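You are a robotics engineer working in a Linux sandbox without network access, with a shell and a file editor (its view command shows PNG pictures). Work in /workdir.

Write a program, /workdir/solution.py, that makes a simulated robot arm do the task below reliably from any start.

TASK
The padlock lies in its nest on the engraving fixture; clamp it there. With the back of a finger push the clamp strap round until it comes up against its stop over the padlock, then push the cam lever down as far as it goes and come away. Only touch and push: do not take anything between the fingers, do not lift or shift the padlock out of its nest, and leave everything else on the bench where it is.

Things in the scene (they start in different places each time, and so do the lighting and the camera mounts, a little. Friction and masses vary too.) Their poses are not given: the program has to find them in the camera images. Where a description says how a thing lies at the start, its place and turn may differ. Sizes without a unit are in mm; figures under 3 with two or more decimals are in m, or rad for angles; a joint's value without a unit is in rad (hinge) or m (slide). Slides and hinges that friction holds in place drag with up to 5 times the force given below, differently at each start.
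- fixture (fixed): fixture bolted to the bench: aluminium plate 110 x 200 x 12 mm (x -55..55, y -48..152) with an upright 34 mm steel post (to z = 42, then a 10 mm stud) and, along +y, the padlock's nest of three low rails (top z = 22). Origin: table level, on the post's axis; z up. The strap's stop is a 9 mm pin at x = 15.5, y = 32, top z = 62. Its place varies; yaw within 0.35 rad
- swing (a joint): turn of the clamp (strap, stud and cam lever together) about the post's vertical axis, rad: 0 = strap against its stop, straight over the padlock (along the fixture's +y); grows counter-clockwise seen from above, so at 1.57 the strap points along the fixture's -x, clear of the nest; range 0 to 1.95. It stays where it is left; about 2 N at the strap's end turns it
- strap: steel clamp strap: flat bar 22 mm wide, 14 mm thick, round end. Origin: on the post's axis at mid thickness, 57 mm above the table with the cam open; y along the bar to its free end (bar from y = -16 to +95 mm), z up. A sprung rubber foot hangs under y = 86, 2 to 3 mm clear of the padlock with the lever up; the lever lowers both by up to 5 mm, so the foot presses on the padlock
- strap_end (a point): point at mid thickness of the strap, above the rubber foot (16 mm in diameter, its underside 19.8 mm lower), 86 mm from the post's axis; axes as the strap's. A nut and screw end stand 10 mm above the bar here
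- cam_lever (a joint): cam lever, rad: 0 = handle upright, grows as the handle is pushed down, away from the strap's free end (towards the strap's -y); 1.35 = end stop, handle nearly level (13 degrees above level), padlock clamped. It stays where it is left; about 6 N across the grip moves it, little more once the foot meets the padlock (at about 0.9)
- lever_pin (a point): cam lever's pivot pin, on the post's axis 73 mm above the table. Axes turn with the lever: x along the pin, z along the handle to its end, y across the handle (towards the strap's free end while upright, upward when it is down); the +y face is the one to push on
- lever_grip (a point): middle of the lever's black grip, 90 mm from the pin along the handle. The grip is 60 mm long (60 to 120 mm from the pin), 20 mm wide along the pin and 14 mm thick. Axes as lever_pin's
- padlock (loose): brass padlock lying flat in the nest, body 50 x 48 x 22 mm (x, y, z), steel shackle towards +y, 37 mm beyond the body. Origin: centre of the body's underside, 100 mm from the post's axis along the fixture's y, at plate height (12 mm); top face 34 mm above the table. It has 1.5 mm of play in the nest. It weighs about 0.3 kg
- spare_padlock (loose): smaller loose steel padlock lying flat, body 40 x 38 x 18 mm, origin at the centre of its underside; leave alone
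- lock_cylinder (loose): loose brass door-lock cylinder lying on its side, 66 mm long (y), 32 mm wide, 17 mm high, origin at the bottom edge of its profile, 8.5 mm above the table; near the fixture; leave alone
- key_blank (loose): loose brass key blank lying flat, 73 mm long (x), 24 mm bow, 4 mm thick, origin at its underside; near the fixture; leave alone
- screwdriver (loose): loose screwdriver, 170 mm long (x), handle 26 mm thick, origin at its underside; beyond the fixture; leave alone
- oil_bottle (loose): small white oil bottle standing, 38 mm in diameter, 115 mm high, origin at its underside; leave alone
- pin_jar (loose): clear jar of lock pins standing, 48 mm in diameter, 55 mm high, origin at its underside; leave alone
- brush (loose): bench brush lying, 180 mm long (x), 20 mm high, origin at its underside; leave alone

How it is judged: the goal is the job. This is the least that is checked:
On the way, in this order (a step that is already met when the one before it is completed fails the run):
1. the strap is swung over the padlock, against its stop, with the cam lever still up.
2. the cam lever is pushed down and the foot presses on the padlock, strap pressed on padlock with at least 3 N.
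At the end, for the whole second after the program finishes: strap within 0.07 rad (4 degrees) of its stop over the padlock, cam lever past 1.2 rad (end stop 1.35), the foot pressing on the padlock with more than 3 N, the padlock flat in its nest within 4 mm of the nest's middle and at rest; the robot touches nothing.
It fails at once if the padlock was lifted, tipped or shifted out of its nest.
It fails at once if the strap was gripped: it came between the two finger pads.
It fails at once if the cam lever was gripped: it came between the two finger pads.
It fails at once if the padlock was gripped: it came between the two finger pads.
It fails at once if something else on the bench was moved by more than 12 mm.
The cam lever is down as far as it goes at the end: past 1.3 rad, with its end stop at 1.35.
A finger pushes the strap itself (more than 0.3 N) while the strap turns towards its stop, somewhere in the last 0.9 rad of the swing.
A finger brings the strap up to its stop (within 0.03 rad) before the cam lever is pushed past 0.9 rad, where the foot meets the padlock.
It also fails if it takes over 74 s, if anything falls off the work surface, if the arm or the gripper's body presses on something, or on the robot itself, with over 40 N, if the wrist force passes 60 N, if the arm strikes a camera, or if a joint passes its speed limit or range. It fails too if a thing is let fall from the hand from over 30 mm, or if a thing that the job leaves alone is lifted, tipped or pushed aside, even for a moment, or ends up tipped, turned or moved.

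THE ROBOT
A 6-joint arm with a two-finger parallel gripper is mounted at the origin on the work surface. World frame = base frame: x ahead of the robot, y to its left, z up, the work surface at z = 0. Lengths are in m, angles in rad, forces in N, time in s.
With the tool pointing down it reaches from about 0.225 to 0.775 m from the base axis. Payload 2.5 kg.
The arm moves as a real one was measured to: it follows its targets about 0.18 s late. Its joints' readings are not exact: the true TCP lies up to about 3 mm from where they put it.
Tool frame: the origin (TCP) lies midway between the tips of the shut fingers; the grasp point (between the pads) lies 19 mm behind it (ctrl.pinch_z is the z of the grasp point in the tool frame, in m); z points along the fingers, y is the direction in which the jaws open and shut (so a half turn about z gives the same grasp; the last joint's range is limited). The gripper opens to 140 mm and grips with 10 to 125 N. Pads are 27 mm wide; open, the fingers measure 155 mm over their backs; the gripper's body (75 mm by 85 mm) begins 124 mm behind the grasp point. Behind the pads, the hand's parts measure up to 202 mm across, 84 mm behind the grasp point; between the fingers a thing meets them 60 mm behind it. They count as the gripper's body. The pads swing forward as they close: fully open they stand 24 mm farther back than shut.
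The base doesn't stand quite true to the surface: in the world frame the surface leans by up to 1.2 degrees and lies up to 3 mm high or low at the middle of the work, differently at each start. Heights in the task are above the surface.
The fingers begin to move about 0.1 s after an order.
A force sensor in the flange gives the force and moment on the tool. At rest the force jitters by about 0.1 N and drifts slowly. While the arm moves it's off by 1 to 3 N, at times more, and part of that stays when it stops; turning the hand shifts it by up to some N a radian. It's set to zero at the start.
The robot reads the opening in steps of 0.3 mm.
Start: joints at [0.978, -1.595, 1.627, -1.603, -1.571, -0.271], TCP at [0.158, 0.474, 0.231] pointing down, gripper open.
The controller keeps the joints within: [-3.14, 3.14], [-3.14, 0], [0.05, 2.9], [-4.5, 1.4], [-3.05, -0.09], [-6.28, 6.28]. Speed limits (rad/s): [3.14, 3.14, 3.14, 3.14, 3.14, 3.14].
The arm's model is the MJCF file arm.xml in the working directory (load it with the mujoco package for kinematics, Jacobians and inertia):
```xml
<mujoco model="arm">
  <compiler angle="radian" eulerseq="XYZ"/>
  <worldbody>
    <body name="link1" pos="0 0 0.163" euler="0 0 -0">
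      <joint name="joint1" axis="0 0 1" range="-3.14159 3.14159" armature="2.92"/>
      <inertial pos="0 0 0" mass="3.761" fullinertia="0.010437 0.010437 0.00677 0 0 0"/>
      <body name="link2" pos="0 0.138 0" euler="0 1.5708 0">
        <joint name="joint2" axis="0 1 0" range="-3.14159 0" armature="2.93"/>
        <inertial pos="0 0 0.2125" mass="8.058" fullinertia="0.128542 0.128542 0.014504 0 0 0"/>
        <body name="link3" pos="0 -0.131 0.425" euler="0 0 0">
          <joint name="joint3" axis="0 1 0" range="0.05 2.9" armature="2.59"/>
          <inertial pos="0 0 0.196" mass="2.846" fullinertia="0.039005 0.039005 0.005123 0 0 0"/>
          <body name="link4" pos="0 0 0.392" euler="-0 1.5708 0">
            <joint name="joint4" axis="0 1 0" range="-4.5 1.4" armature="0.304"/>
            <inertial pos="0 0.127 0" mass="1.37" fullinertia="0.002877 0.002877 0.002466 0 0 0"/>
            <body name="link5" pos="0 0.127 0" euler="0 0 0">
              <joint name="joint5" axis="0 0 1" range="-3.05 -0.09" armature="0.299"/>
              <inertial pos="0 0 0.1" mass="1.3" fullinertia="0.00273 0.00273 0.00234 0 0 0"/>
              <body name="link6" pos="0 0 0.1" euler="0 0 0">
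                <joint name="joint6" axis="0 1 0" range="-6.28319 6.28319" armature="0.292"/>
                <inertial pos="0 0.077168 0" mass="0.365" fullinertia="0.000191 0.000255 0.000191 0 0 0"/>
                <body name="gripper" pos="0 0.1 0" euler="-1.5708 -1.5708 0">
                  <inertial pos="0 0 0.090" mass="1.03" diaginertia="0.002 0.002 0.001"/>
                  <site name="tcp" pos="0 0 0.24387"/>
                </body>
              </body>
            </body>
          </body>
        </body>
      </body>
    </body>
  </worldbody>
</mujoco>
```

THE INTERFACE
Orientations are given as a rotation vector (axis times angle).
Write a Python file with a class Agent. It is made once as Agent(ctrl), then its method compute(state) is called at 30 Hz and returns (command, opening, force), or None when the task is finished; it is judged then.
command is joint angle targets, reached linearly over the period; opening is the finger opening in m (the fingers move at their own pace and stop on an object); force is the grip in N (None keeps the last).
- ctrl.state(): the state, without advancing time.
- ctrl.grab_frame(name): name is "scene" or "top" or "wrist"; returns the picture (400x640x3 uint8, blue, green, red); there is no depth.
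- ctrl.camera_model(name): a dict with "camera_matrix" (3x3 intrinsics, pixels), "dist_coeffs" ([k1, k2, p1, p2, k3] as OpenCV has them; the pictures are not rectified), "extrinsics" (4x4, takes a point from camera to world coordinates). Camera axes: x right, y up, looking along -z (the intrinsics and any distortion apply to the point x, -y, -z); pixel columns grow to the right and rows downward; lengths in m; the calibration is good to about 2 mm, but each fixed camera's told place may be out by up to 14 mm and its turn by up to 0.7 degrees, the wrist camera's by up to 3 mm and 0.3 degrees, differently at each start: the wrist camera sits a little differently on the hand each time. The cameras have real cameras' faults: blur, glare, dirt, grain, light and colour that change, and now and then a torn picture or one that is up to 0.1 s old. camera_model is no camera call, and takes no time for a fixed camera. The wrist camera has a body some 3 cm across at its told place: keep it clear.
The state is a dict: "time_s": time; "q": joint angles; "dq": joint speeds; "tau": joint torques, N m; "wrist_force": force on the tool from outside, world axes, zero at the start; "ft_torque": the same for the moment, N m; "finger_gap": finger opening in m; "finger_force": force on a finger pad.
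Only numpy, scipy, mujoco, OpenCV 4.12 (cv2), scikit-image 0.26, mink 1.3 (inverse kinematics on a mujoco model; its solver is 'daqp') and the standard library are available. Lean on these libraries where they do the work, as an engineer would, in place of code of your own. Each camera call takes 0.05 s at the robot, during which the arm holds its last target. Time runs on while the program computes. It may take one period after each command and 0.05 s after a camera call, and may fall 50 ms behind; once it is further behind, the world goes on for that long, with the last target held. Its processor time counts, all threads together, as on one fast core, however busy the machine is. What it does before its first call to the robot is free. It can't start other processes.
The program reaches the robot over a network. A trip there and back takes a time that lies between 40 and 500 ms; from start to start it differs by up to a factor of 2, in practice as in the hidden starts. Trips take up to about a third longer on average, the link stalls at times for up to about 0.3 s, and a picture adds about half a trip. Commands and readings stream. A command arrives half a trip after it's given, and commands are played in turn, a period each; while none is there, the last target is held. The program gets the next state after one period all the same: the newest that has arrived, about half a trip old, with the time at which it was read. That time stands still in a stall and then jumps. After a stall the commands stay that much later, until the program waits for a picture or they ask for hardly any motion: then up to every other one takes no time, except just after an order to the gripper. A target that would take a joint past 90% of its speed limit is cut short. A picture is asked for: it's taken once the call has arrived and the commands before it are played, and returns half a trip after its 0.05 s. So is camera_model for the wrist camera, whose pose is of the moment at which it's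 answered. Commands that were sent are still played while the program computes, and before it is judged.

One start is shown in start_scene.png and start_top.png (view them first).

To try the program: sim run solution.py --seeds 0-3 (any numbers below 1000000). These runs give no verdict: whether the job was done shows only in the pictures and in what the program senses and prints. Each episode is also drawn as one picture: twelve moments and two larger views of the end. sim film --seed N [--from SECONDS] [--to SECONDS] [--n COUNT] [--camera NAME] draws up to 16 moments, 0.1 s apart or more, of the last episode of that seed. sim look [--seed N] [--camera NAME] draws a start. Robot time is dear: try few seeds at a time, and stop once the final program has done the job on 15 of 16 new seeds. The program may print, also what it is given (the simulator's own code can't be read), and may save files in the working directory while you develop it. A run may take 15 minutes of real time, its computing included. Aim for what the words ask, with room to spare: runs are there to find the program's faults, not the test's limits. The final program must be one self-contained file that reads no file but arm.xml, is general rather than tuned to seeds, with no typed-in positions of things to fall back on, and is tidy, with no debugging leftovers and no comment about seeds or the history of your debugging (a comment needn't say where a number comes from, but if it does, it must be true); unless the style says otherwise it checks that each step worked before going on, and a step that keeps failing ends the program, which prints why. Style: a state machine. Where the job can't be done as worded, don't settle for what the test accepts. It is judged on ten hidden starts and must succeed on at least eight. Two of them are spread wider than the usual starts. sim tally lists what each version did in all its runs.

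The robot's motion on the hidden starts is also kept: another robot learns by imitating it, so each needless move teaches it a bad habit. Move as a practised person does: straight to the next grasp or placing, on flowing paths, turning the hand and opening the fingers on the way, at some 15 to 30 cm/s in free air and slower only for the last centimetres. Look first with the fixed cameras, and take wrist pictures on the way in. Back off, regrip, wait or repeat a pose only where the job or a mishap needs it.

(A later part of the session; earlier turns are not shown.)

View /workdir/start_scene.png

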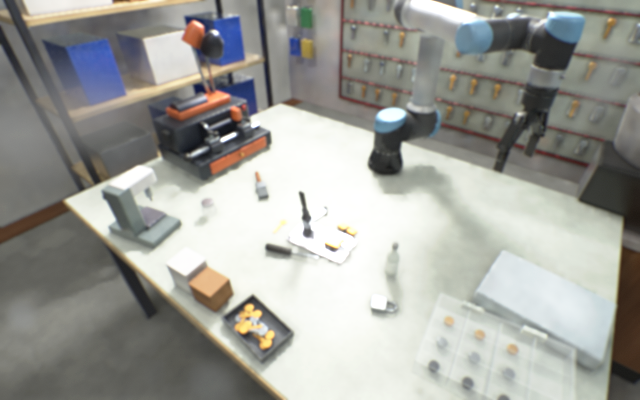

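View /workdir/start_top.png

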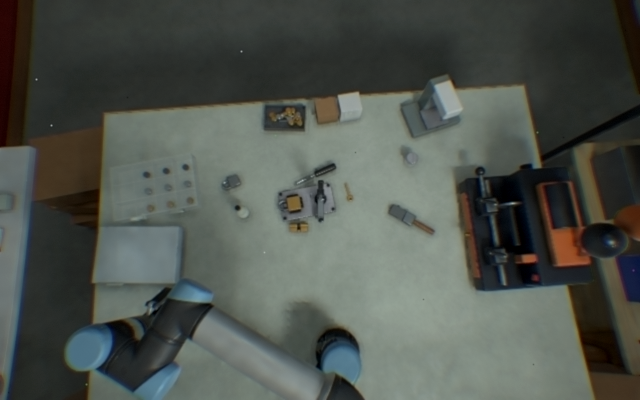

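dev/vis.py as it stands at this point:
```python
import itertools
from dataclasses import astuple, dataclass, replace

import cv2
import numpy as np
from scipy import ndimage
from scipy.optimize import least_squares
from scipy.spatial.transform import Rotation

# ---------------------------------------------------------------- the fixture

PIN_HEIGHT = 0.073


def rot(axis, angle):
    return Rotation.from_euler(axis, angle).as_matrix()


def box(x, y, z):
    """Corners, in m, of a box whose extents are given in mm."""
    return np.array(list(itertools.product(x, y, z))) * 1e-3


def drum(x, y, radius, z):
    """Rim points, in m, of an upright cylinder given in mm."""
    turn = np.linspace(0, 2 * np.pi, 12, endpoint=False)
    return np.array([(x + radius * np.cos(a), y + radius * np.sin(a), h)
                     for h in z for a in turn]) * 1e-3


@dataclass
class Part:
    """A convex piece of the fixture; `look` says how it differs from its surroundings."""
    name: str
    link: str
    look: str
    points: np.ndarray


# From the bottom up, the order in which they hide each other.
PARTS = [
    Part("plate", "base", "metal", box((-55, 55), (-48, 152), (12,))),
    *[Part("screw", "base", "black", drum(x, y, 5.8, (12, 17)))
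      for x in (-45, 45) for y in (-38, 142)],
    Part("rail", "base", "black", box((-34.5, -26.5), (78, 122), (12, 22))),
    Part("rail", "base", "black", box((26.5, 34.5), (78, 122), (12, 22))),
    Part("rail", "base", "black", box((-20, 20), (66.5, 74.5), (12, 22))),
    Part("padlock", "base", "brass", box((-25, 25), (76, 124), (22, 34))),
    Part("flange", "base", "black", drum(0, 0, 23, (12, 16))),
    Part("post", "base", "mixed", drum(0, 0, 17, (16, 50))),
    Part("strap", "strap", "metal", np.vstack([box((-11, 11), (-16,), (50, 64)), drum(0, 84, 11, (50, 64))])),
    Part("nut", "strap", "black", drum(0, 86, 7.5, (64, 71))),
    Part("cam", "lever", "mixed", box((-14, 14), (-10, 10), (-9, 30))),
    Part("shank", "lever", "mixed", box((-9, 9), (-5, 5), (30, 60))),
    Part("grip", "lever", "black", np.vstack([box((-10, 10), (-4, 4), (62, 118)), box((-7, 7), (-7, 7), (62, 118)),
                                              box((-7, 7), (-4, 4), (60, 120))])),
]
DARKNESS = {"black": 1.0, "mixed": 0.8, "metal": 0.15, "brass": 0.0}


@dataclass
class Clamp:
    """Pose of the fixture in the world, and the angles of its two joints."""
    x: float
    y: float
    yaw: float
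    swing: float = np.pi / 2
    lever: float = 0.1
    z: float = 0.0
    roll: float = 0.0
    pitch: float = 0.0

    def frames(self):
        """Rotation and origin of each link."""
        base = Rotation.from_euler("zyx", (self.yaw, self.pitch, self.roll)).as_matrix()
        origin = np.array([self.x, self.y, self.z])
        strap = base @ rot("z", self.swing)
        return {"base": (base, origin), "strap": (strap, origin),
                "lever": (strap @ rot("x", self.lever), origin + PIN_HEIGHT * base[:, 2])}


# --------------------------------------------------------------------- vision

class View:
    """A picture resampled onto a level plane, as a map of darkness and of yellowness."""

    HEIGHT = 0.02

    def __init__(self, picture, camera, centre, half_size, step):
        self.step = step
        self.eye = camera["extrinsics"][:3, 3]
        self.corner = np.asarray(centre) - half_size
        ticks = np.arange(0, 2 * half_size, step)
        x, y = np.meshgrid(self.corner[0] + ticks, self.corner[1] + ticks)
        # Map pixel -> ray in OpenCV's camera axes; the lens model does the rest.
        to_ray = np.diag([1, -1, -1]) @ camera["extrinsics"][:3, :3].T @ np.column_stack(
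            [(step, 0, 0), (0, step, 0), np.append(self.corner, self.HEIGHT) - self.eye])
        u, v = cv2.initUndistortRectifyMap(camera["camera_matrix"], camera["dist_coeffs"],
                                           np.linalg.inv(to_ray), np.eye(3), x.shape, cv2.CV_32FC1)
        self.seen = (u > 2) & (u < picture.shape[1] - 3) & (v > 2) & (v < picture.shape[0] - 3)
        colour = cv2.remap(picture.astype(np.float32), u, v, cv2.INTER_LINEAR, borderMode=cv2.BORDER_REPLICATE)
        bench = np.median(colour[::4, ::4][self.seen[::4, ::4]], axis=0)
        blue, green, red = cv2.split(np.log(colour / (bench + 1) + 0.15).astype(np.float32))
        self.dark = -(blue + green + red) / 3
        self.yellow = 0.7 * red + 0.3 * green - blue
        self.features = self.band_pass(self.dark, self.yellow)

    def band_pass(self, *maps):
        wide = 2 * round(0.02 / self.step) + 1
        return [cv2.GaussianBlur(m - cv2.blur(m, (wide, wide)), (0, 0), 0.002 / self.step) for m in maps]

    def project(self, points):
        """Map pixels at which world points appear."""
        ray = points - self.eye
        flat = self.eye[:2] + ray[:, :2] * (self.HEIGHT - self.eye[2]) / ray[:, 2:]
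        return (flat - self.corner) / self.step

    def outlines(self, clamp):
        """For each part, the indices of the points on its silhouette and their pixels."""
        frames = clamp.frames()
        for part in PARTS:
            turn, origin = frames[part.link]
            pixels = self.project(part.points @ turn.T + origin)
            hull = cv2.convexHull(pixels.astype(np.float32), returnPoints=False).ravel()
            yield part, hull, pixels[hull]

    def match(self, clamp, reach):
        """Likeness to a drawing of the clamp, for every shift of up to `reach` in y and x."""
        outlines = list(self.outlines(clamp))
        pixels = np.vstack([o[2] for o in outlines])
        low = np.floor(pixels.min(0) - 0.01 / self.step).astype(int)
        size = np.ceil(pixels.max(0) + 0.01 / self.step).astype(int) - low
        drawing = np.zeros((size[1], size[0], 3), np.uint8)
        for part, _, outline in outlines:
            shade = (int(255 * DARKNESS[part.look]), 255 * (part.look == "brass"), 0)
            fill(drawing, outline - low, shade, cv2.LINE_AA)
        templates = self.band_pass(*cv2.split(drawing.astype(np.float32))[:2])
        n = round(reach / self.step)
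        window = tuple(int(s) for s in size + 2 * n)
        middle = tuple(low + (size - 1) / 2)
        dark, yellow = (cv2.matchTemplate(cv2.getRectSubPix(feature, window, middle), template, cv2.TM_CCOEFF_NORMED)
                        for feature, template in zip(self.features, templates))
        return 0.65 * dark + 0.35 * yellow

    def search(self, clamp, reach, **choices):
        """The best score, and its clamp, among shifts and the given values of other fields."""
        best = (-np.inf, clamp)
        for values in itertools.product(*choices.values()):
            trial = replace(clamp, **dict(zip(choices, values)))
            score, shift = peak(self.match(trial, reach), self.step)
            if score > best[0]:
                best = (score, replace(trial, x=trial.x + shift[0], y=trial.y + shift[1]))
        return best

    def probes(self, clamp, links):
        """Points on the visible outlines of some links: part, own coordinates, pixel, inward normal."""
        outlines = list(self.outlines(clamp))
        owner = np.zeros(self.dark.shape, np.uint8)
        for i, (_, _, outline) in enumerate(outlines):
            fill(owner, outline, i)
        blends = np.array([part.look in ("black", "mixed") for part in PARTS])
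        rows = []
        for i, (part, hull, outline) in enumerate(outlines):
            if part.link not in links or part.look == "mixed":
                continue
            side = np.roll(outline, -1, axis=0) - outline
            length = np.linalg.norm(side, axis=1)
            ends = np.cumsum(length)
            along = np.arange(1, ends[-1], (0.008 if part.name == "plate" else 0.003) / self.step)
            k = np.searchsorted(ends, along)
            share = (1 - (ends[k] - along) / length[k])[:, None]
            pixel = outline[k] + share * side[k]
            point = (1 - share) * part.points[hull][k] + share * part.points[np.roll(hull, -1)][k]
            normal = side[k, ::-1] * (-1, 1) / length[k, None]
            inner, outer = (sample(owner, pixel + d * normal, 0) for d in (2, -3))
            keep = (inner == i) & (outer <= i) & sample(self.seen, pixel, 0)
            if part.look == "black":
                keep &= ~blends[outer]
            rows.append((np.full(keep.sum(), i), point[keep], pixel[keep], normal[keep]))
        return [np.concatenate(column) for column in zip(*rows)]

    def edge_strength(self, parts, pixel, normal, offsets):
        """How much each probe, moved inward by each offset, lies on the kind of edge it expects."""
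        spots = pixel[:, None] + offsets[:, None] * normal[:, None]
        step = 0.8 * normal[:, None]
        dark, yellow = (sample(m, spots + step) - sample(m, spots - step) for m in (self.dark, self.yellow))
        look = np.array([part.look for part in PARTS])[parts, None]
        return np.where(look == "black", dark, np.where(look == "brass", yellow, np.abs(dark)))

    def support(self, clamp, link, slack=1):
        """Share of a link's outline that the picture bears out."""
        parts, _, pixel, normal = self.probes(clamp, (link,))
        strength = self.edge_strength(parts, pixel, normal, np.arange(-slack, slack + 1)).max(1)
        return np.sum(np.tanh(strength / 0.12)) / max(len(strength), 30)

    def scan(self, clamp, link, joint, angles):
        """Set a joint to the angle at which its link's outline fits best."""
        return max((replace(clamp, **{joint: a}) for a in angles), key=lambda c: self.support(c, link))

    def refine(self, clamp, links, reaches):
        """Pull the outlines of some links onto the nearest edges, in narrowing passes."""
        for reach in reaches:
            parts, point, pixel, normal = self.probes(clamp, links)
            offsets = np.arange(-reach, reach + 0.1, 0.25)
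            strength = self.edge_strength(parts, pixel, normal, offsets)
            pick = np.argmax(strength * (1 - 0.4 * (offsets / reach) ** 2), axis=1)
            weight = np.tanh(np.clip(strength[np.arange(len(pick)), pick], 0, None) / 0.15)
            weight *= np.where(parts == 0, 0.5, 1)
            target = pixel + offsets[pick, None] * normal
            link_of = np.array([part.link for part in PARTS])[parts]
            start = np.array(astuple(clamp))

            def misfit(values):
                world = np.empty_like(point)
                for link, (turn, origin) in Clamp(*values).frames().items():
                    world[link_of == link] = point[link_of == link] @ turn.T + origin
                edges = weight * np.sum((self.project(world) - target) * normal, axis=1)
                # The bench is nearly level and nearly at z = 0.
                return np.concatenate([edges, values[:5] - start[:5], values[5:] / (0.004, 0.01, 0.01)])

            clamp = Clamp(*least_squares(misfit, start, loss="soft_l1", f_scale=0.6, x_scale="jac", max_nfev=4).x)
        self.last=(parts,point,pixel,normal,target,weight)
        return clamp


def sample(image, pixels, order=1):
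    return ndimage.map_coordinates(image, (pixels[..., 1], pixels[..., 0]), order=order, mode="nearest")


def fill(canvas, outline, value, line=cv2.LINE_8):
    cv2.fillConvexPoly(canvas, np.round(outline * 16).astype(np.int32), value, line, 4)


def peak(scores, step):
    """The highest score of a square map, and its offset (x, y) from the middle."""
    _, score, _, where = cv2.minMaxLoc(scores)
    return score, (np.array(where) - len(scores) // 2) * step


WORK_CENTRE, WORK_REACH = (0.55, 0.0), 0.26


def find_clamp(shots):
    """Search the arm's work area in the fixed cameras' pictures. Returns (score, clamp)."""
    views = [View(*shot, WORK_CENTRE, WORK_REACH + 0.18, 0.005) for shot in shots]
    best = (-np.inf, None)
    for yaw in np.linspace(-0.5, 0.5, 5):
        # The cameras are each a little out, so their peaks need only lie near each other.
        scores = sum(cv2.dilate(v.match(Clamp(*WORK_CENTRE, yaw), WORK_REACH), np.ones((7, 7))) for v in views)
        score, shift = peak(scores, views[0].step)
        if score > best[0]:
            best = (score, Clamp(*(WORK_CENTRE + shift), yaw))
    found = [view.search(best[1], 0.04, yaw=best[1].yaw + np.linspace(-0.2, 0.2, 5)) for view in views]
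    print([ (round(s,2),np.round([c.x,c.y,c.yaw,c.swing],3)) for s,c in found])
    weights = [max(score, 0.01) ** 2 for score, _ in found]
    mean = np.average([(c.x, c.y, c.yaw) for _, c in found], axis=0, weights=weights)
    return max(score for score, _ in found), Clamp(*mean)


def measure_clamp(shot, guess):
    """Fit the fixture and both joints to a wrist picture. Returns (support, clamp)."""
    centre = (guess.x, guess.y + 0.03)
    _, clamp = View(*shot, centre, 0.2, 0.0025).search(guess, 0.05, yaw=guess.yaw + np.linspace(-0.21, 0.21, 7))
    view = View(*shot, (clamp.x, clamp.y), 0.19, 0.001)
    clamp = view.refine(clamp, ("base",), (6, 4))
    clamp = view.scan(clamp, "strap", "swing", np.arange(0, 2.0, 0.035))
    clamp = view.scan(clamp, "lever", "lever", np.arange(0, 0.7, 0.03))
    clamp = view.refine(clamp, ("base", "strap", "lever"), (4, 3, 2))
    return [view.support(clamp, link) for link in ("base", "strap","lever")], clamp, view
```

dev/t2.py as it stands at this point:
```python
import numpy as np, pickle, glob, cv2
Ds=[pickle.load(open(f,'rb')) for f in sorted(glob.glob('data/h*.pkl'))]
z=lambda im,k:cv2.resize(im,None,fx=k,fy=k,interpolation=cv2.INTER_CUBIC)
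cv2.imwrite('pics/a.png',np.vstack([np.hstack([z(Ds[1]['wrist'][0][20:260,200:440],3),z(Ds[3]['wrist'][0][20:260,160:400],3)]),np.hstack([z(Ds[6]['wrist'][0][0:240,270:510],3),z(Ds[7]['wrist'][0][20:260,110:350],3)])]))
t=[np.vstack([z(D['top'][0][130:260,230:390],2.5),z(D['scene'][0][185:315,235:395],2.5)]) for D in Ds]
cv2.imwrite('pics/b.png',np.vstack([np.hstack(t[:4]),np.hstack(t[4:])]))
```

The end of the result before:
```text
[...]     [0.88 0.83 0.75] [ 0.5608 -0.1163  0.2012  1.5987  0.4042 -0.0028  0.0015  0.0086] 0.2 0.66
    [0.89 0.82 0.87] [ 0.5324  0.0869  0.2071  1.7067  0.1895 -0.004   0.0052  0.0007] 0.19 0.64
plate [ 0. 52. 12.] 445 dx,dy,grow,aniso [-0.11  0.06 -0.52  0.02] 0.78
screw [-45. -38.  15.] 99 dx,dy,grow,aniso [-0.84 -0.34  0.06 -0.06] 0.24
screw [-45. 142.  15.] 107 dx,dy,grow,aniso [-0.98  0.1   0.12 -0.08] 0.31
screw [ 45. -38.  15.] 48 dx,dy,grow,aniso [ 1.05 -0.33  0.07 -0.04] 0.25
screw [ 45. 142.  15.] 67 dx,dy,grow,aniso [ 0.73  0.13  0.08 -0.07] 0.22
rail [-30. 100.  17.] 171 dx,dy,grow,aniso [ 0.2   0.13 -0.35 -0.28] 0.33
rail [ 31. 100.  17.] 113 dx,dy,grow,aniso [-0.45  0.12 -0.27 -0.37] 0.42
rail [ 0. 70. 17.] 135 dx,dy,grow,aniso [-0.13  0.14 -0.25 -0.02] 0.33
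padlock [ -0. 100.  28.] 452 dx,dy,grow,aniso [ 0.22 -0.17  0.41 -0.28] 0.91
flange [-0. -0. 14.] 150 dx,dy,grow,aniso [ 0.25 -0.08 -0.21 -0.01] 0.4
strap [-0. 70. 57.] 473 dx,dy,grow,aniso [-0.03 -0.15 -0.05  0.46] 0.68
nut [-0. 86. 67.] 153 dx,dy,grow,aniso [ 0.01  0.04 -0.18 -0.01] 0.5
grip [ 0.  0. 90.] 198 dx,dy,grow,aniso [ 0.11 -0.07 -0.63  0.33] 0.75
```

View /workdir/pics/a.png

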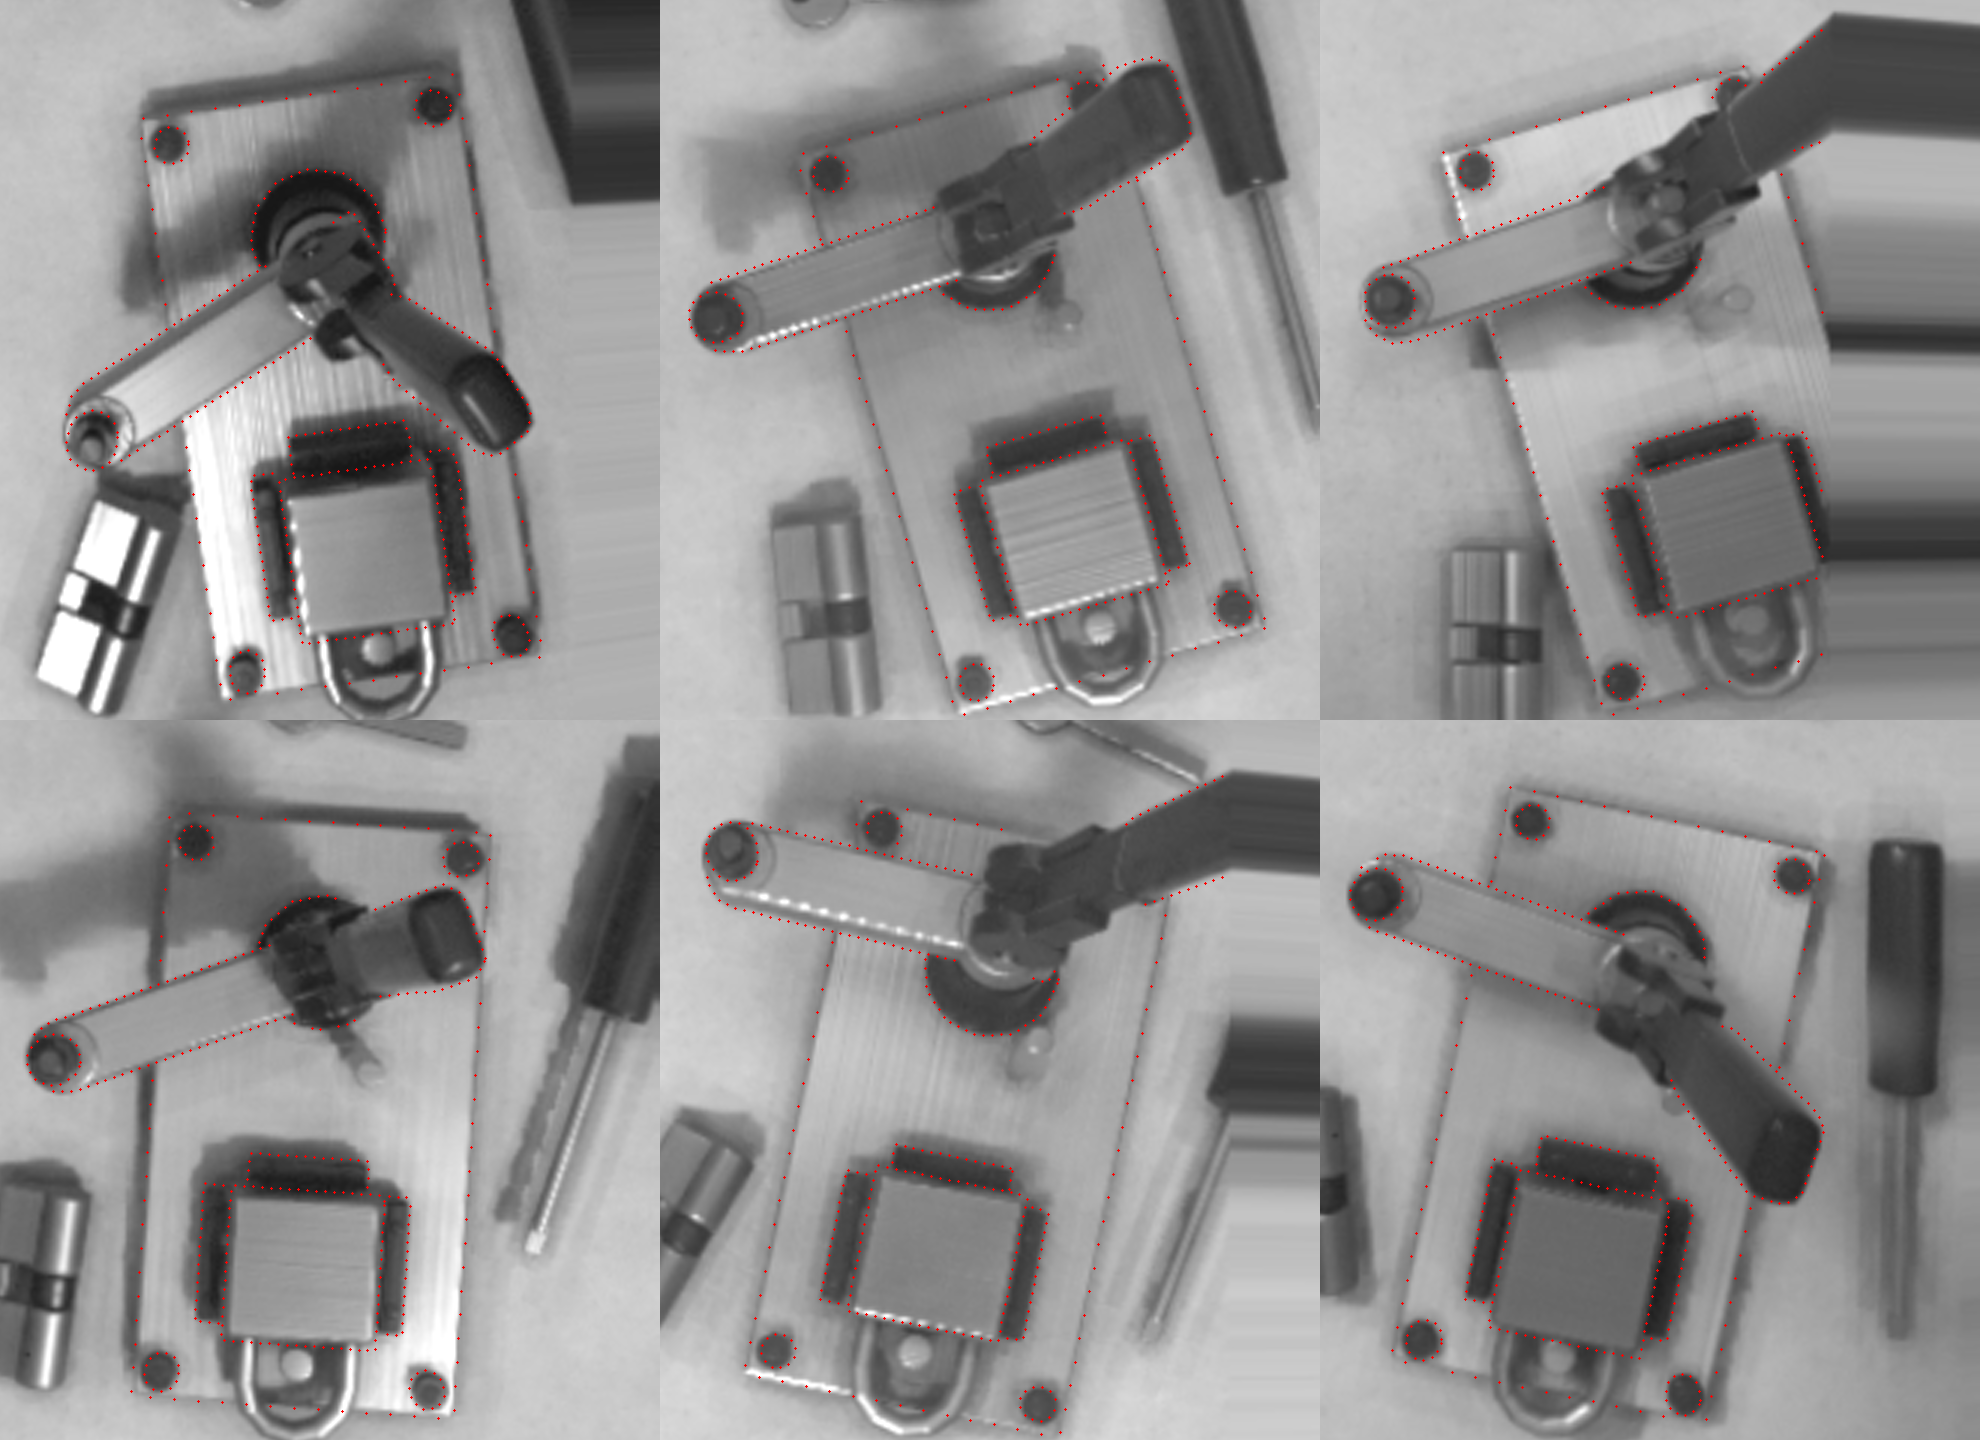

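```bash
cd /workdir; cat > solution.py <<'E'
"""Clamp the padlock: swing the strap to its stop, then push the cam lever down.

The fixed cameras find the fixture and one wrist picture measures it, both by comparing the
pictures with a model. Strap and lever are pushed with the fingers shut, along arcs about
their axes, until the force sensor feels each stop. A last wrist picture checks the result.
"""
import itertools
from dataclasses import astuple, dataclass, replace

import cv2
import mink
import mujoco
import numpy as np
from scipy import ndimage
from scipy.interpolate import BPoly
from scipy.optimize import least_squares
from scipy.spatial.transform import Rotation

cv2.setNumThreads(1)

PERIOD = 1 / 30

# ---------------------------------------------------------------- the fixture

PIN_HEIGHT = 0.073
STRAP_HALF_WIDTH = 0.011
GRIP_HALF_THICKNESS = 0.007
LEVER_STOP = 1.35


def rot(axis, angle):
    """Matrix of a turn about the x, y or z axis."""
    return cv2.Rodrigues(angle * np.eye(3)["xyz".index(axis)])[0]


def box(x, y, z):
    """Corners, in m, of a box whose extents are given in mm."""
    return np.array(list(itertools.product(x, y, z))) * 1e-3


def drum(x, y, radius, z):
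    """Rim points, in m, of an upright cylinder given in mm."""
    turn = np.linspace(0, 2 * np.pi, 12, endpoint=False)
    return np.array([(x + radius * np.cos(a), y + radius * np.sin(a), h) for h in z for a in turn]) * 1e-3


@dataclass
class Part:
    """A convex piece of the fixture; `look` says how it differs from its surroundings."""
    name: str
    link: str
    look: str
    points: np.ndarray


# From the bottom up, the order in which they hide each other.
PARTS = [
    Part("plate", "base", "metal", box((-55, 55), (-48, 152), (12,))),
    *[Part("screw", "base", "black", drum(x, y, 5.8, (12, 17))) for x in (-46, 46) for y in (-38, 142)],
    Part("rail", "base", "black", box((-34, -26.5), (78, 122), (12, 22))),
    Part("rail", "base", "black", box((26.5, 34), (78, 122), (12, 22))),
    Part("rail", "base", "black", box((-20, 20), (67, 74.5), (12, 22))),
    Part("padlock", "base", "brass", box((-25, 25), (76, 124), (22, 34))),
    Part("flange", "base", "black", drum(0, 0, 23, (12, 16))),
    Part("post", "base", "mixed", drum(0, 0, 17, (16, 50))),
    Part("strap", "strap", "metal", np.vstack([box((-11, 11), (-16,), (50, 64)), drum(0, 84, 11, (50, 64))])),
    Part("nut", "strap", "black", drum(0, 86, 7.5, (64, 71))),
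    Part("cam", "lever", "mixed", box((-14, 14), (-10, 10), (-9, 30))),
    Part("shank", "lever", "mixed", box((-9, 9), (-5, 5), (30, 60))),
    Part("grip", "lever", "black", np.vstack([box((-10, 10), (-3, 3), (63, 117)), box((-6, 6), (-7, 7), (63, 117)),
                                              box((-6, 6), (-3, 3), (60, 120))])),
]
LINKS = np.array([part.link for part in PARTS])
LOOKS = np.array([part.look for part in PARTS])
DARKNESS = {"black": 1.0, "mixed": 0.8, "metal": 0.15, "brass": 0.0}


@dataclass
class Clamp:
    """Pose of the fixture in the world, and the angles of its two joints."""
    x: float
    y: float
    yaw: float
    swing: float = np.pi / 2
    lever: float = 0.3
    z: float = 0.0
    roll: float = 0.0
    pitch: float = 0.0

    def frames(self):
        """Rotation and origin of each link."""
        base = rot("x", self.roll) @ rot("y", self.pitch) @ rot("z", self.yaw)
        origin = np.array([self.x, self.y, self.z])
        strap = base @ rot("z", self.swing)
        return {"base": (base, origin), "strap": (strap, origin),
                "lever": (strap @ rot("x", self.lever), origin + PIN_HEIGHT * base[:, 2])}

    def point(self, link, local):
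        turn, origin = self.frames()[link]
        return turn @ local + origin


# --------------------------------------------------------------------- vision

WORK_CENTRE, WORK_REACH = (0.55, 0.0), 0.26
FINGER_HALF_WIDTH = 0.0135
FINGER_THICKNESS = 0.0075


def sample(image, pixels, order=1):
    return ndimage.map_coordinates(image, (pixels[..., 1], pixels[..., 0]), order=order, mode="nearest")


def fill(canvas, outline, value, line=cv2.LINE_8):
    cv2.fillConvexPoly(canvas, np.round(outline * 16).astype(np.int32), value, line, 4)


def peak(scores, step):
    """The highest score of a square map, and its offset (x, y) from the middle."""
    _, score, _, where = cv2.minMaxLoc(scores)
    return score, (np.array(where) - len(scores) // 2) * step


class View:
    """A picture resampled onto a level plane, as maps of darkness and of yellowness."""

    HEIGHT = 0.02

    def __init__(self, picture, camera, centre, half_size, step):
        self.step = step
        self.eye = camera["extrinsics"][:3, 3]
        self.corner = np.asarray(centre) - half_size
        size = round(2 * half_size / step)
        # Map pixel -> ray in OpenCV's camera axes; the lens model does the rest.
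        to_ray = np.diag([1, -1, -1]) @ camera["extrinsics"][:3, :3].T @ np.column_stack(
            [(step, 0, 0), (0, step, 0), np.append(self.corner, self.HEIGHT) - self.eye])
        u, v = cv2.initUndistortRectifyMap(camera["camera_matrix"], camera["dist_coeffs"],
                                           np.linalg.inv(to_ray), np.eye(3), (size, size), cv2.CV_32FC1)
        self.seen = (u > 2) & (u < picture.shape[1] - 3) & (v > 2) & (v < picture.shape[0] - 3)
        colour = cv2.remap(picture.astype(np.float32), u, v, cv2.INTER_LINEAR, borderMode=cv2.BORDER_REPLICATE)
        bench = np.median(colour[::4, ::4][self.seen[::4, ::4]], axis=0)
        blue, green, red = cv2.split(np.log(colour / (bench + 1) + 0.15))
        self.dark = -(blue + green + red) / 3
        self.yellow = 0.7 * red + 0.3 * green - blue
        self.features = self.band_pass(self.dark, self.yellow)

    def band_pass(self, *maps):
        wide = 2 * round(0.02 / self.step) + 1
        return [cv2.GaussianBlur(m - cv2.blur(m, (wide, wide)), (0, 0), 0.002 / self.step) for m in maps]

    def project(self, points):
        """Map pixels at which world points appear."""
        ray = points - self.eye
        flat = self.eye[:2] + ray[:, :2] * (self.HEIGHT - self.eye[2]) / ray[:, 2:]
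        return (flat - self.corner) / self.step

    def outlines(self, clamp):
        """Each part, the indices of the points on its silhouette, and their pixels."""
        frames = clamp.frames()
        outlines = []
        for part in PARTS:
            turn, origin = frames[part.link]
            pixels = self.project(part.points @ turn.T + origin)
            hull = cv2.convexHull(pixels.astype(np.float32), returnPoints=False).ravel()
            outlines.append((part, hull, pixels[hull]))
        return outlines

    def match(self, clamp, reach):
        """Likeness to a drawing of the clamp, for every shift of up to `reach` in y and x."""
        outlines = self.outlines(clamp)
        pixels = np.vstack([outline for _, _, outline in outlines])
        low = np.floor(pixels.min(0) - 0.01 / self.step).astype(int)
        size = np.ceil(pixels.max(0) + 0.01 / self.step).astype(int) - low
        drawing = np.zeros((size[1], size[0], 3), np.uint8)
        for part, _, outline in outlines:
            fill(drawing, outline - low, (255 * DARKNESS[part.look], 255 * (part.look == "brass"), 0), cv2.LINE_AA)
        templates = self.band_pass(*cv2.split(drawing.astype(np.float32))[:2])
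        window = (size + 2 * round(reach / self.step)).tolist()
        middle = (low + (size - 1) / 2).tolist()
        dark, yellow = (cv2.matchTemplate(cv2.getRectSubPix(feature, window, middle), template, cv2.TM_CCOEFF_NORMED)
                        for feature, template in zip(self.features, templates))
        return 0.65 * dark + 0.35 * yellow

    def search(self, clamp, reach, turns):
        """The best score, and its clamp, among shifts of up to `reach` and the given turns."""
        found = []
        for turn in turns:
            trial = replace(clamp, yaw=clamp.yaw + turn)
            score, shift = peak(self.match(trial, reach), self.step)
            found.append((score, replace(trial, x=trial.x + shift[0], y=trial.y + shift[1])))
        return max(found, key=lambda entry: entry[0])

    def probes(self, clamp, links):
        """Points on the visible outlines of some links: part, own coordinates, pixel, inward normal."""
        outlines = self.outlines(clamp)
        owner = np.zeros(self.dark.shape, np.uint8)
        for i, (_, _, outline) in enumerate(outlines):
            fill(owner, outline, i)
        rows = []
        for i, (part, hull, outline) in enumerate(outlines):
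            if part.link not in links or part.look == "mixed":
                continue
            side = np.roll(outline, -1, axis=0) - outline
            length = np.linalg.norm(side, axis=1)
            ends = np.cumsum(length)
            along = np.arange(1, ends[-1], (0.008 if part.name == "plate" else 0.003) / self.step)
            k = np.searchsorted(ends, along)
            share = (1 - (ends[k] - along) / length[k])[:, None]
            pixel = outline[k] + share * side[k]
            point = (1 - share) * part.points[hull][k] + share * part.points[np.roll(hull, -1)][k]
            normal = side[k, ::-1] * (-1, 1) / length[k, None]
            inner, outer = (sample(owner, pixel + d * normal, 0) for d in (2, -3))
            keep = (inner == i) & (outer <= i) & sample(self.seen, pixel, 0)
            if part.look == "black":
                keep &= (LOOKS[outer] != "black") & (LOOKS[outer] != "mixed")
            rows.append((np.full(keep.sum(), i), point[keep], pixel[keep], normal[keep]))
        return [np.concatenate(column) for column in zip(*rows)]

    def edge_strength(self, looks, pixel, normal, offsets):
        """How much each probe, moved inward by each offset, lies on the kind of edge it expects."""
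        spots = pixel[:, None] + offsets[:, None] * normal[:, None]
        step = 0.8 * normal[:, None]
        dark, yellow = (sample(m, spots + step) - sample(m, spots - step) for m in (self.dark, self.yellow))
        return np.where(looks[:, None] == "black", dark, np.where(looks[:, None] == "brass", yellow, np.abs(dark)))

    def support(self, clamp, link):
        """Share of a link's outline that the picture bears out."""
        parts, _, pixel, normal = self.probes(clamp, (link,))
        strength = self.edge_strength(LOOKS[parts], pixel, normal, np.arange(-1, 2)).max(1)
        return np.sum(np.tanh(strength / 0.12)) / max(len(strength), 30)

    def scan(self, clamp, link, joint, angles):
        """Set a joint to the angle at which its link's outline fits best."""
        return max((replace(clamp, **{joint: a}) for a in angles), key=lambda c: self.support(c, link))

    def refine(self, clamp, links, reach):
        """Pull the outlines of some links onto the edges within `reach` pixels."""
        parts, point, pixel, normal = self.probes(clamp, links)
        offsets = np.arange(-reach, reach + 0.1, 0.25)
        strength = self.edge_strength(LOOKS[parts], pixel, normal, offsets)
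        pick = np.argmax(strength * (1 - 0.4 * (offsets / reach) ** 2), axis=1)
        weight = np.tanh(np.clip(strength[np.arange(len(pick)), pick], 0, None) / 0.15)
        weight[LOOKS[parts] != "black"] *= 0.6
        target = pixel + offsets[pick, None] * normal
        members = {link: np.flatnonzero(LINKS[parts] == link) for link in links}
        start = np.array(astuple(clamp))

        def misfit(values):
            frames = Clamp(*values).frames()
            world = np.empty_like(point)
            for link, rows in members.items():
                world[rows] = point[rows] @ frames[link][0].T + frames[link][1]
            edges = weight * np.sum((self.project(world) - target) * normal, axis=1)
            # Unseen values stay as they were; the bench is nearly level and nearly at z = 0.
            return np.concatenate([edges, values[:5] - start[:5], values[5:] / (0.004, 0.01, 0.01)])

        return Clamp(*least_squares(misfit, start, loss="soft_l1", f_scale=0.6, x_scale="jac", max_nfev=4).x)


def find_clamp(shots):
    """Search the work area in the fixed cameras' pictures. Returns (score, clamp)."""
    views = [View(*shot, WORK_CENTRE, WORK_REACH + 0.18, 0.005) for shot in shots]
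    found = []
    for yaw in np.linspace(-0.5, 0.5, 5):
        # The cameras are each a little out, so their peaks need only lie near each other.
        scores = sum(cv2.dilate(view.match(Clamp(*WORK_CENTRE, yaw), WORK_REACH), np.ones((7, 7))) for view in views)
        score, shift = peak(scores, views[0].step)
        found.append((score, Clamp(*(WORK_CENTRE + shift), yaw)))
    _, rough = max(found, key=lambda entry: entry[0])
    scores, clamps = zip(*(view.search(rough, 0.04, np.linspace(-0.2, 0.2, 5)) for view in views))
    mean = np.average([astuple(clamp) for clamp in clamps], axis=0, weights=np.clip(scores, 0.01, None) ** 2)
    return max(scores), Clamp(*mean)


def measure_clamp(shot, guess, swings, levers):
    """Fit the fixture and both joints to a wrist picture. Returns (support of each link, clamp)."""
    middle = guess.point("base", (0, 0.03, 0))[:2]
    _, clamp = View(*shot, middle, 0.22, 0.003).search(guess, 0.05, np.linspace(-0.21, 0.21, 7))
    view = View(*shot, (clamp.x, clamp.y), 0.19, 0.001)
    for reach in (6, 4):
        clamp = view.refine(clamp, ("base",), reach)
    clamp = view.scan(clamp, "strap", "swing", swings)
    clamp = view.refine(clamp, ("base", "strap"), 3)
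    clamp = view.scan(clamp, "lever", "lever", levers)
    for reach in (4, 2):
        clamp = view.refine(clamp, ("base", "strap", "lever"), reach)
    return {link: view.support(clamp, link) for link in ("base", "strap", "lever")}, clamp


def align_camera(picture, camera, pose):
    """Move the wrist camera's told place so that the shut fingertips appear where they are."""
    turn = hand_rotation(pose[3])
    view = View(picture, camera, pose[:2], 0.12, 0.001)
    # Seen from the camera the tips end in the two corners on its side.
    rim = np.array([(FINGER_HALF_WIDTH, y, 0) for y in np.linspace(-0.006, 0.006, 9)])
    flank = np.array([(FINGER_HALF_WIDTH, FINGER_THICKNESS, -z) for z in np.linspace(0.002, 0.012, 5)])
    edges = view.project(np.vstack([rim, flank, flank * (1, -1, 1)]) @ turn.T + pose[:3])
    inward = np.repeat([-turn[:2, 0], -turn[:2, 1], turn[:2, 1]], (len(rim), len(flank), len(flank)), axis=0)
    shifts = np.array(list(itertools.product(np.arange(-10, 10.1, 0.5), repeat=2)))
    spots = edges + shifts[:, None]
    contrast = sample(view.dark, spots + 1.5 * inward) - sample(view.dark, spots - 1.5 * inward)
    best = np.argmax(contrast.mean(1))
    if np.percentile(contrast[best], 25) < 0.1:
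        return camera
    extrinsics = camera["extrinsics"].copy()
    extrinsics[:2, 3] -= shifts[best] * view.step * (view.eye[2] - pose[2]) / (view.eye[2] - view.HEIGHT)
    return dict(camera, extrinsics=extrinsics)


# --------------------------------------------------------------------- motion
# A pose is (x, y, z, yaw) of the TCP, with the fingers pointing down.

FREE_SPEED = 0.28
TOUCH_SPEED = 0.06
PUSH_SPEED = 0.11
ACCELERATION = 0.6
TURN_ARM = 0.13  # path length that a radian of hand turn counts for


def hand_rotation(yaw):
    return rot("z", yaw) @ np.diag([1.0, -1.0, -1.0])


class Arm:
    """Kinematics, and the pose last commanded."""

    def __init__(self, q):
        model = mujoco.MjModel.from_xml_path("arm.xml")
        self.commanded = mink.Configuration(model, q)
        self.sensed = mink.Configuration(model, q)
        self.task = mink.FrameTask("tcp", "site", position_cost=1.0, orientation_cost=0.3)
        self.limits = [mink.ConfigurationLimit(model)]
        self.pose = self.pose_at(q)

    def pose_at(self, q):
        self.sensed.update(q)
        tcp = self.sensed.get_transform_frame_to_world("tcp", "site").as_matrix()
        return np.append(tcp[:3, 3], np.arctan2(tcp[1, 0], tcp[0, 0]))

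    def joints_for(self, pose):
        self.pose = pose
        self.task.set_target(mink.SE3.from_rotation_and_translation(
            mink.SO3.from_matrix(hand_rotation(pose[3])), pose[:3]))
        for _ in range(2):
            velocity = mink.solve_ik(self.commanded, [self.task], PERIOD, "daqp", 1e-6, limits=self.limits)
            self.commanded.integrate_inplace(velocity, PERIOD)
        return self.commanded.q


def curve(*poses):
    """Close-set poses along the Bezier curve with these control poses."""
    return BPoly(np.array(poses)[:, None], [0, 1])(np.linspace(0, 1, 200))


def schedule(path, speeds):
    """One pose per period along a path, from rest to rest, within the speed given for each point."""
    steps = np.linalg.norm(np.diff(path, axis=0) * (1, 1, 1, TURN_ARM), axis=1)
    run = np.append(0, np.cumsum(steps))
    squares = np.broadcast_to(speeds, len(path)) ** 2
    squares[[0, -1]] = 0
    gain = 2 * ACCELERATION * run
    squares = np.minimum(np.minimum.accumulate(squares - gain) + gain,
                         np.minimum.accumulate((squares + gain)[::-1])[::-1] - gain)
    speed = np.sqrt(np.clip(squares, 1e-8, None))
    times = np.append(0, np.cumsum(2 * steps / (speed[1:] + speed[:-1])))
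    ticks = np.arange(-PERIOD, times[-1] + 3 * PERIOD, PERIOD)
    progress = ndimage.uniform_filter1d(np.interp(ticks, times, run), 3, mode="nearest")[1:]
    return np.column_stack([np.interp(progress, run, column) for column in path.T])


STRAP_RADIUS, STRAP_TIP_HEIGHT, STRAP_TOE = 0.068, 0.047, 0.06
LEVER_RADIUS, LEVER_TOE, LEVER_DRIFT = 0.105, 0.04, 0.0015


def strap_pose(clamp, swing):
    """The back of a finger against the strap's side, toed so that its outer edge leads."""
    side = STRAP_HALF_WIDTH + FINGER_THICKNESS + FINGER_HALF_WIDTH * STRAP_TOE
    place = replace(clamp, swing=swing).point("strap", (-side, STRAP_RADIUS, STRAP_TIP_HEIGHT))
    return np.append(place, clamp.yaw + swing - np.pi / 2 - STRAP_TOE)


def lever_pose(clamp, lever):
    """The back of a fingertip against the grip, toed and drifting so as to hold the strap on its stop."""
    clamp = replace(clamp, swing=0.0, lever=lever)
    contact = clamp.point("lever", (LEVER_DRIFT * (1 - lever), GRIP_HALF_THICKNESS, LEVER_RADIUS))
    return np.append(contact + FINGER_THICKNESS * clamp.frames()["base"][0][:, 1], clamp.yaw - LEVER_TOE)


def view_pose(clamp):
    """Where the wrist camera has the whole fixture in sight, and the fingertips over bare bench."""
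    return np.append(clamp.point("base", (-0.095, -0.02, 0.22)), clamp.yaw)


class Stroke:
    """A push along an arc up to a stop, and what the force sensor tells of it."""

    LEAD = 0.015      # the arc begins this far short of the part
    MARGIN = 0.005    # it is crept along from this far short of where the stop is expected
    OVERRUN = 0.010   # and given up this far beyond
    SPACING = 0.0005

    def __init__(self, pose_at, start, stop, radius, creep_speed, rise, limit):
        self.rise, self.limit = rise, limit
        length = abs(stop - start) * radius
        # Path length past the expected stop, for each pose of the arc.
        self.past = np.arange(-length - self.LEAD, self.OVERRUN, self.SPACING)
        self.arc = np.array([pose_at(stop + np.sign(stop - start) * s / radius) for s in self.past])
        self.tangents = np.gradient(self.arc[:, :3], axis=0)
        self.tangents /= np.linalg.norm(self.tangents, axis=1, keepdims=True)
        self.speeds = np.select([self.past > -self.MARGIN, self.past < 0.005 - length],
                                [creep_speed, TOUCH_SPEED], PUSH_SPEED)
        self.tare = None
        self.readings = []

    def plan(self, *lead_in):
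        """The poses that lead through the given control poses into the arc, and along it."""
        run_up = self.arc[0] - np.append(0.015 * self.tangents[0], 0)
        approach = curve(*lead_in, run_up, self.arc[0])[:-1]
        return schedule(np.vstack([approach, self.arc]), np.append(np.full(len(approach), FREE_SPEED), self.speeds))

    def feel(self, place, force):
        """Take in a reading. Returns how far past the expected stop the finger is held up, or None."""
        k = np.argmin(np.linalg.norm(self.arc[:, :3] - place, axis=1))
        offset = place - self.arc[k, :3]
        if np.linalg.norm(offset) > 0.005:
            self.tare = force
            return None
        past = self.past[k] + offset @ self.tangents[k]
        push = -(force - self.tare) @ self.tangents[k]
        self.readings.append((past, push))
        if np.linalg.norm(force - self.tare) > self.limit:
            return past
        sliding = [f for s, f in self.readings if past - 0.006 < s < past - 0.0015]
        if past > -2 * self.MARGIN and sliding and push > np.median(sliding) + self.rise:
            return past
        return None


# -------------------------------------------------------------- state machine

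class Failure(Exception):
    """A step that could not be made to work."""


class Agent:
    """Each state is a generator that yields one pose per period and returns the next state."""

    TRIES = 3

    def __init__(self, ctrl):
        self.ctrl = ctrl
        self.state = ctrl.state()
        self.arm = Arm(self.state["q"])
        self.clamp = None
        self.machine = self.run()

    def compute(self, state):
        self.state = state
        pose = next(self.machine, None)
        return None if pose is None else (self.arm.joints_for(pose), 0.0, 80.0)

    def run(self):
        step = self.locate
        try:
            while step:
                step = yield from step()
        except Failure as failure:
            print(f"Stopped: {failure}")

    def hold(self, seconds):
        yield from [self.arm.pose] * round(seconds / PERIOD)

    def move(self, *poses):
        yield from schedule(curve(self.arm.pose, *poses), FREE_SPEED)

    def shot(self, name):
        return self.ctrl.grab_frame(name), self.ctrl.camera_model(name)

    def push(self, stroke, *lead_in):
        for pose in stroke.plan(self.arm.pose, *lead_in):
            past = stroke.feel(self.arm.pose_at(self.state["q"])[:3], self.state["wrist_force"])
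            if past is not None:
                return past
            yield pose

    def locate(self):
        score, self.clamp = find_clamp([self.shot("top"), self.shot("scene")])
        print(score, self.clamp)
        yield from self.move(view_pose(self.clamp))
        return self.measure

    def measure(self):
        yield from self.hold(0.25)
        picture, camera = self.shot("wrist")
        c2 = align_camera(picture, camera, self.arm.pose)
        support, self.clamp = measure_clamp((picture, c2), self.clamp, np.arange(0, 2.0, 0.04), np.arange(0, 0.8, 0.04))
        print(support, np.round(astuple(self.clamp), 4), (c2["extrinsics"] - camera["extrinsics"])[:2, 3])
        return self.swing_strap

    def swing_strap(self):
        stroke = Stroke(lambda a: strap_pose(self.clamp, a), self.clamp.swing, 0.0, STRAP_RADIUS, 0.005, 5, 30)
        above = strap_pose(self.clamp, self.clamp.swing + 0.35)
        past = yield from self.push(stroke, above + (0, 0, 0.08, 0), above + (0, 0, 0.01, 0))
        print("strap", past, self.state["time_s"])
        return self.press_lever

    def press_lever(self):
        stroke = Stroke(lambda a: lever_pose(self.clamp, a), self.clamp.lever, LEVER_STOP, LEVER_RADIUS, 0.003, 6, 45)
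        clear = strap_pose(self.clamp, 0.2)
        high = np.append(self.clamp.point("base", (-0.01, 0.06, 0.17)), stroke.arc[0, 3])
        past = yield from self.push(stroke, clear, clear + (0, 0, 0.05, 0), clear + (0, 0, 0.10, 0), high)
        print("lever", past, self.state["time_s"])
        return self.inspect

    def inspect(self):
        end = np.append(self.clamp.point("base", (-0.07, -0.06, 0.22)), self.arm.pose[3])
        yield from self.move(self.arm.pose + (0, 0, 0.06, 0), end)
        yield from self.hold(0.25)
        picture, camera = self.shot("wrist")
        support, clamp = measure_clamp((picture, align_camera(picture, camera, self.arm.pose)),
                                       replace(self.clamp, swing=0.0, lever=LEVER_STOP),
                                       np.arange(0, 0.5, 0.04), np.arange(0.6, 1.4, 0.04))
        print(support, np.round(astuple(clamp), 4))
E
cat > dev/wrap.py <<'E'
# appended to the solution for development runs: records pictures and states
import pickle, time
_Agent=Agent
class _Ctrl:
    def __init__(s,c,D): s.c=c; s.D=D
    def state(s): return s.c.state()
    def grab_frame(s,n): im=s.c.grab_frame(n); s.D['shots'].append([n,im,None,len(s.D['log'])]); return im
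    def camera_model(s,n):
        m=s.c.camera_model(n)
        if s.D['shots']: s.D['shots'][-1][2]=m
        return m
class Agent(_Agent):
    def __init__(s,c):
        s.D={'shots':[],'log':[]}; super().__init__(_Ctrl(c,s.D))
    def compute(s,st):
        r=super().compute(st)
        s.D['log'].append((st,s.arm.pose.copy(),astuple(s.clamp) if s.clamp else None))
        if r is None:
            k=f'data/r{time.time_ns()}.pkl'; print(k); pickle.dump(s.D,open(k,'wb'))
        return r
E
cat > dev/go.sh <<'E'
cat solution.py dev/wrap.py > dev/run.py; sim run dev/run.py --seeds $1
E
cat > dev/t5.py <<'E'
import sys; sys.path.insert(0,'.')
from solution import *
import pickle,glob,time
np.set_printoptions(precision=4,suppress=True,linewidth=200)
for f in sorted(glob.glob('data/h*.pkl')):
    D=pickle.load(open(f,'rb')); t=time.process_time()
    s,c=find_clamp([D['top'],D['scene']]); t1=time.process_time()
    c2=align_camera(*D['wrist'],np.array([.44,0,.22,0]))
    s,w=measure_clamp((D['wrist'][0],c2),c,np.arange(0,2,.04),np.arange(0,.8,.04)); print((c2['extrinsics']-D['wrist'][1]['extrinsics'])[:2,3],np.round(list(s.values()),2),np.array(astuple(w)),round(t1-t,2),round(time.process_time()-t1,2))
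# path check
for lev in (0,0.3):
  c=Clamp(0,0,0,1.5,lev)
  st=Stroke(lambda a: lever_pose(c, a), lev, LEVER_STOP, LEVER_RADIUS, 0.003, 6, 45)
  clear=strap_pose(c,.2); high=np.array([-.01,.06,.17,st.arc[0,3]])
  P=st.plan(strap_pose(c,0),clear,clear+(0,0,.05,0),clear+(0,0,.1,0),high); print(P[:50:3]*(1e3,1e3,1e3,1),len(P)/30)
E
python dev/t5.py
```

```text
[-0.0024  0.0013] [0.94 0.96 0.91] [ 0.5533  0.1271 -0.1431  1.1417  0.188  -0.004   0.0173 -0.0061] 0.19 0.57
[0.0018 0.0011] [0.87 0.94 0.93] [ 0.5205 -0.033  -0.2799  1.5292  0.3138 -0.0041  0.0091 -0.0155] 0.18 0.71
[-0.0013  0.0003] [0.91 0.93 0.6 ] [ 0.5739 -0.0778 -0.2831  1.5181  0.2547 -0.003   0.005   0.0069] 0.2 0.54
[0.0003 0.0005] [0.92 0.92 0.99] [ 0.5294  0.0142  0.0663  1.168   0.195  -0.0031  0.0082 -0.0178] 0.2 0.72
[0.0013 0.0013] [0.93 0.85 0.  ] [ 0.6584  0.0674 -0.0745  1.7817  0.     -0.0027  0.0206  0.0053] 0.22 0.82
[ 0.0008 -0.0003] [0.9  0.94 0.  ] [ 0.6172  0.1303 -0.1809  1.3132 -0.      0.0003  0.0175 -0.0237] 0.19 0.67
[-0.0003  0.0018] [0.87 0.84 0.76] [ 0.5608 -0.1143  0.2039  1.5975  0.3952 -0.0018 -0.0014  0.0032] 0.19 0.59
[ 0.0011 -0.0005] [0.9  0.81 0.96] [ 0.5334  0.0863  0.2075  1.7066  0.1917 -0.0039  0.0019  0.0007] 0.17 0.63
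[[-19.3904  67.9682  47.0039  -1.6296]
 [-20.7454  67.4322  47.2703  -1.6089]
 [-24.2917  66.0237  50.9743  -1.5541]
 [-27.7096  64.5732  62.6983  -1.4891]
 [-29.2273  63.4932  80.796   -1.4085]
 [-28.5438  62.487  101.4627  -1.2825]
 [-26.1697  61.3037 119.4611  -1.1192]
 [-22.8549  59.7793 133.916   -0.9371]
 [-18.9227  57.7664 145.6581  -0.7446]
 [-14.4703  55.0548 155.3567  -0.5467]
 [ -9.5586  51.2995 163.3151  -0.351 ]
 [ -4.8504  46.4707 169.06    -0.1896]
 [ -0.7435  40.0694 172.9895  -0.0791]
 [  1.6319  31.602  175.464   -0.0404]
 [  1.6543  25.2419 176.7264  -0.04  ]
 [  1.5687  19.3028 177.5688  -0.04  ]
 [  1.4832  13.3253 178.0714  -0.04  ]] 8.1
[[-19.3904  67.9682  47.0039  -1.6296]
 [-20.7454  67.4322  47.2703  -1.6089]
 [-24.2917  66.0232  50.9743  -1.5541]
 [-27.7092  64.5553  62.698   -1.4891]
 [-29.2289  63.3351  80.7971  -1.4087]
 [-28.5622  61.8005 101.4953  -1.2833]
 [-26.2317  59.5076 119.6052  -1.1214]
 [-22.9911  56.2487 134.2642  -0.9415]
 [-19.1763  51.8152 146.3064  -0.7524]
 [-14.9094  45.8785 156.3809  -0.5596]
 [-10.2123  37.8284 164.912   -0.368 ]
 [ -5.5195  27.5085 171.5285  -0.2018]
 [ -1.6302  15.8268 175.7951  -0.091 ]
 [  0.7839   4.3235 177.7532  -0.0444]
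 [  1.243   -3.5024 177.6563  -0.04  ]
 [  1.1574  -9.4552 176.8581  -0.04  ]
 [  1.0719 -15.3455 175.7233  -0.04  ]] 7.833333333333333
```

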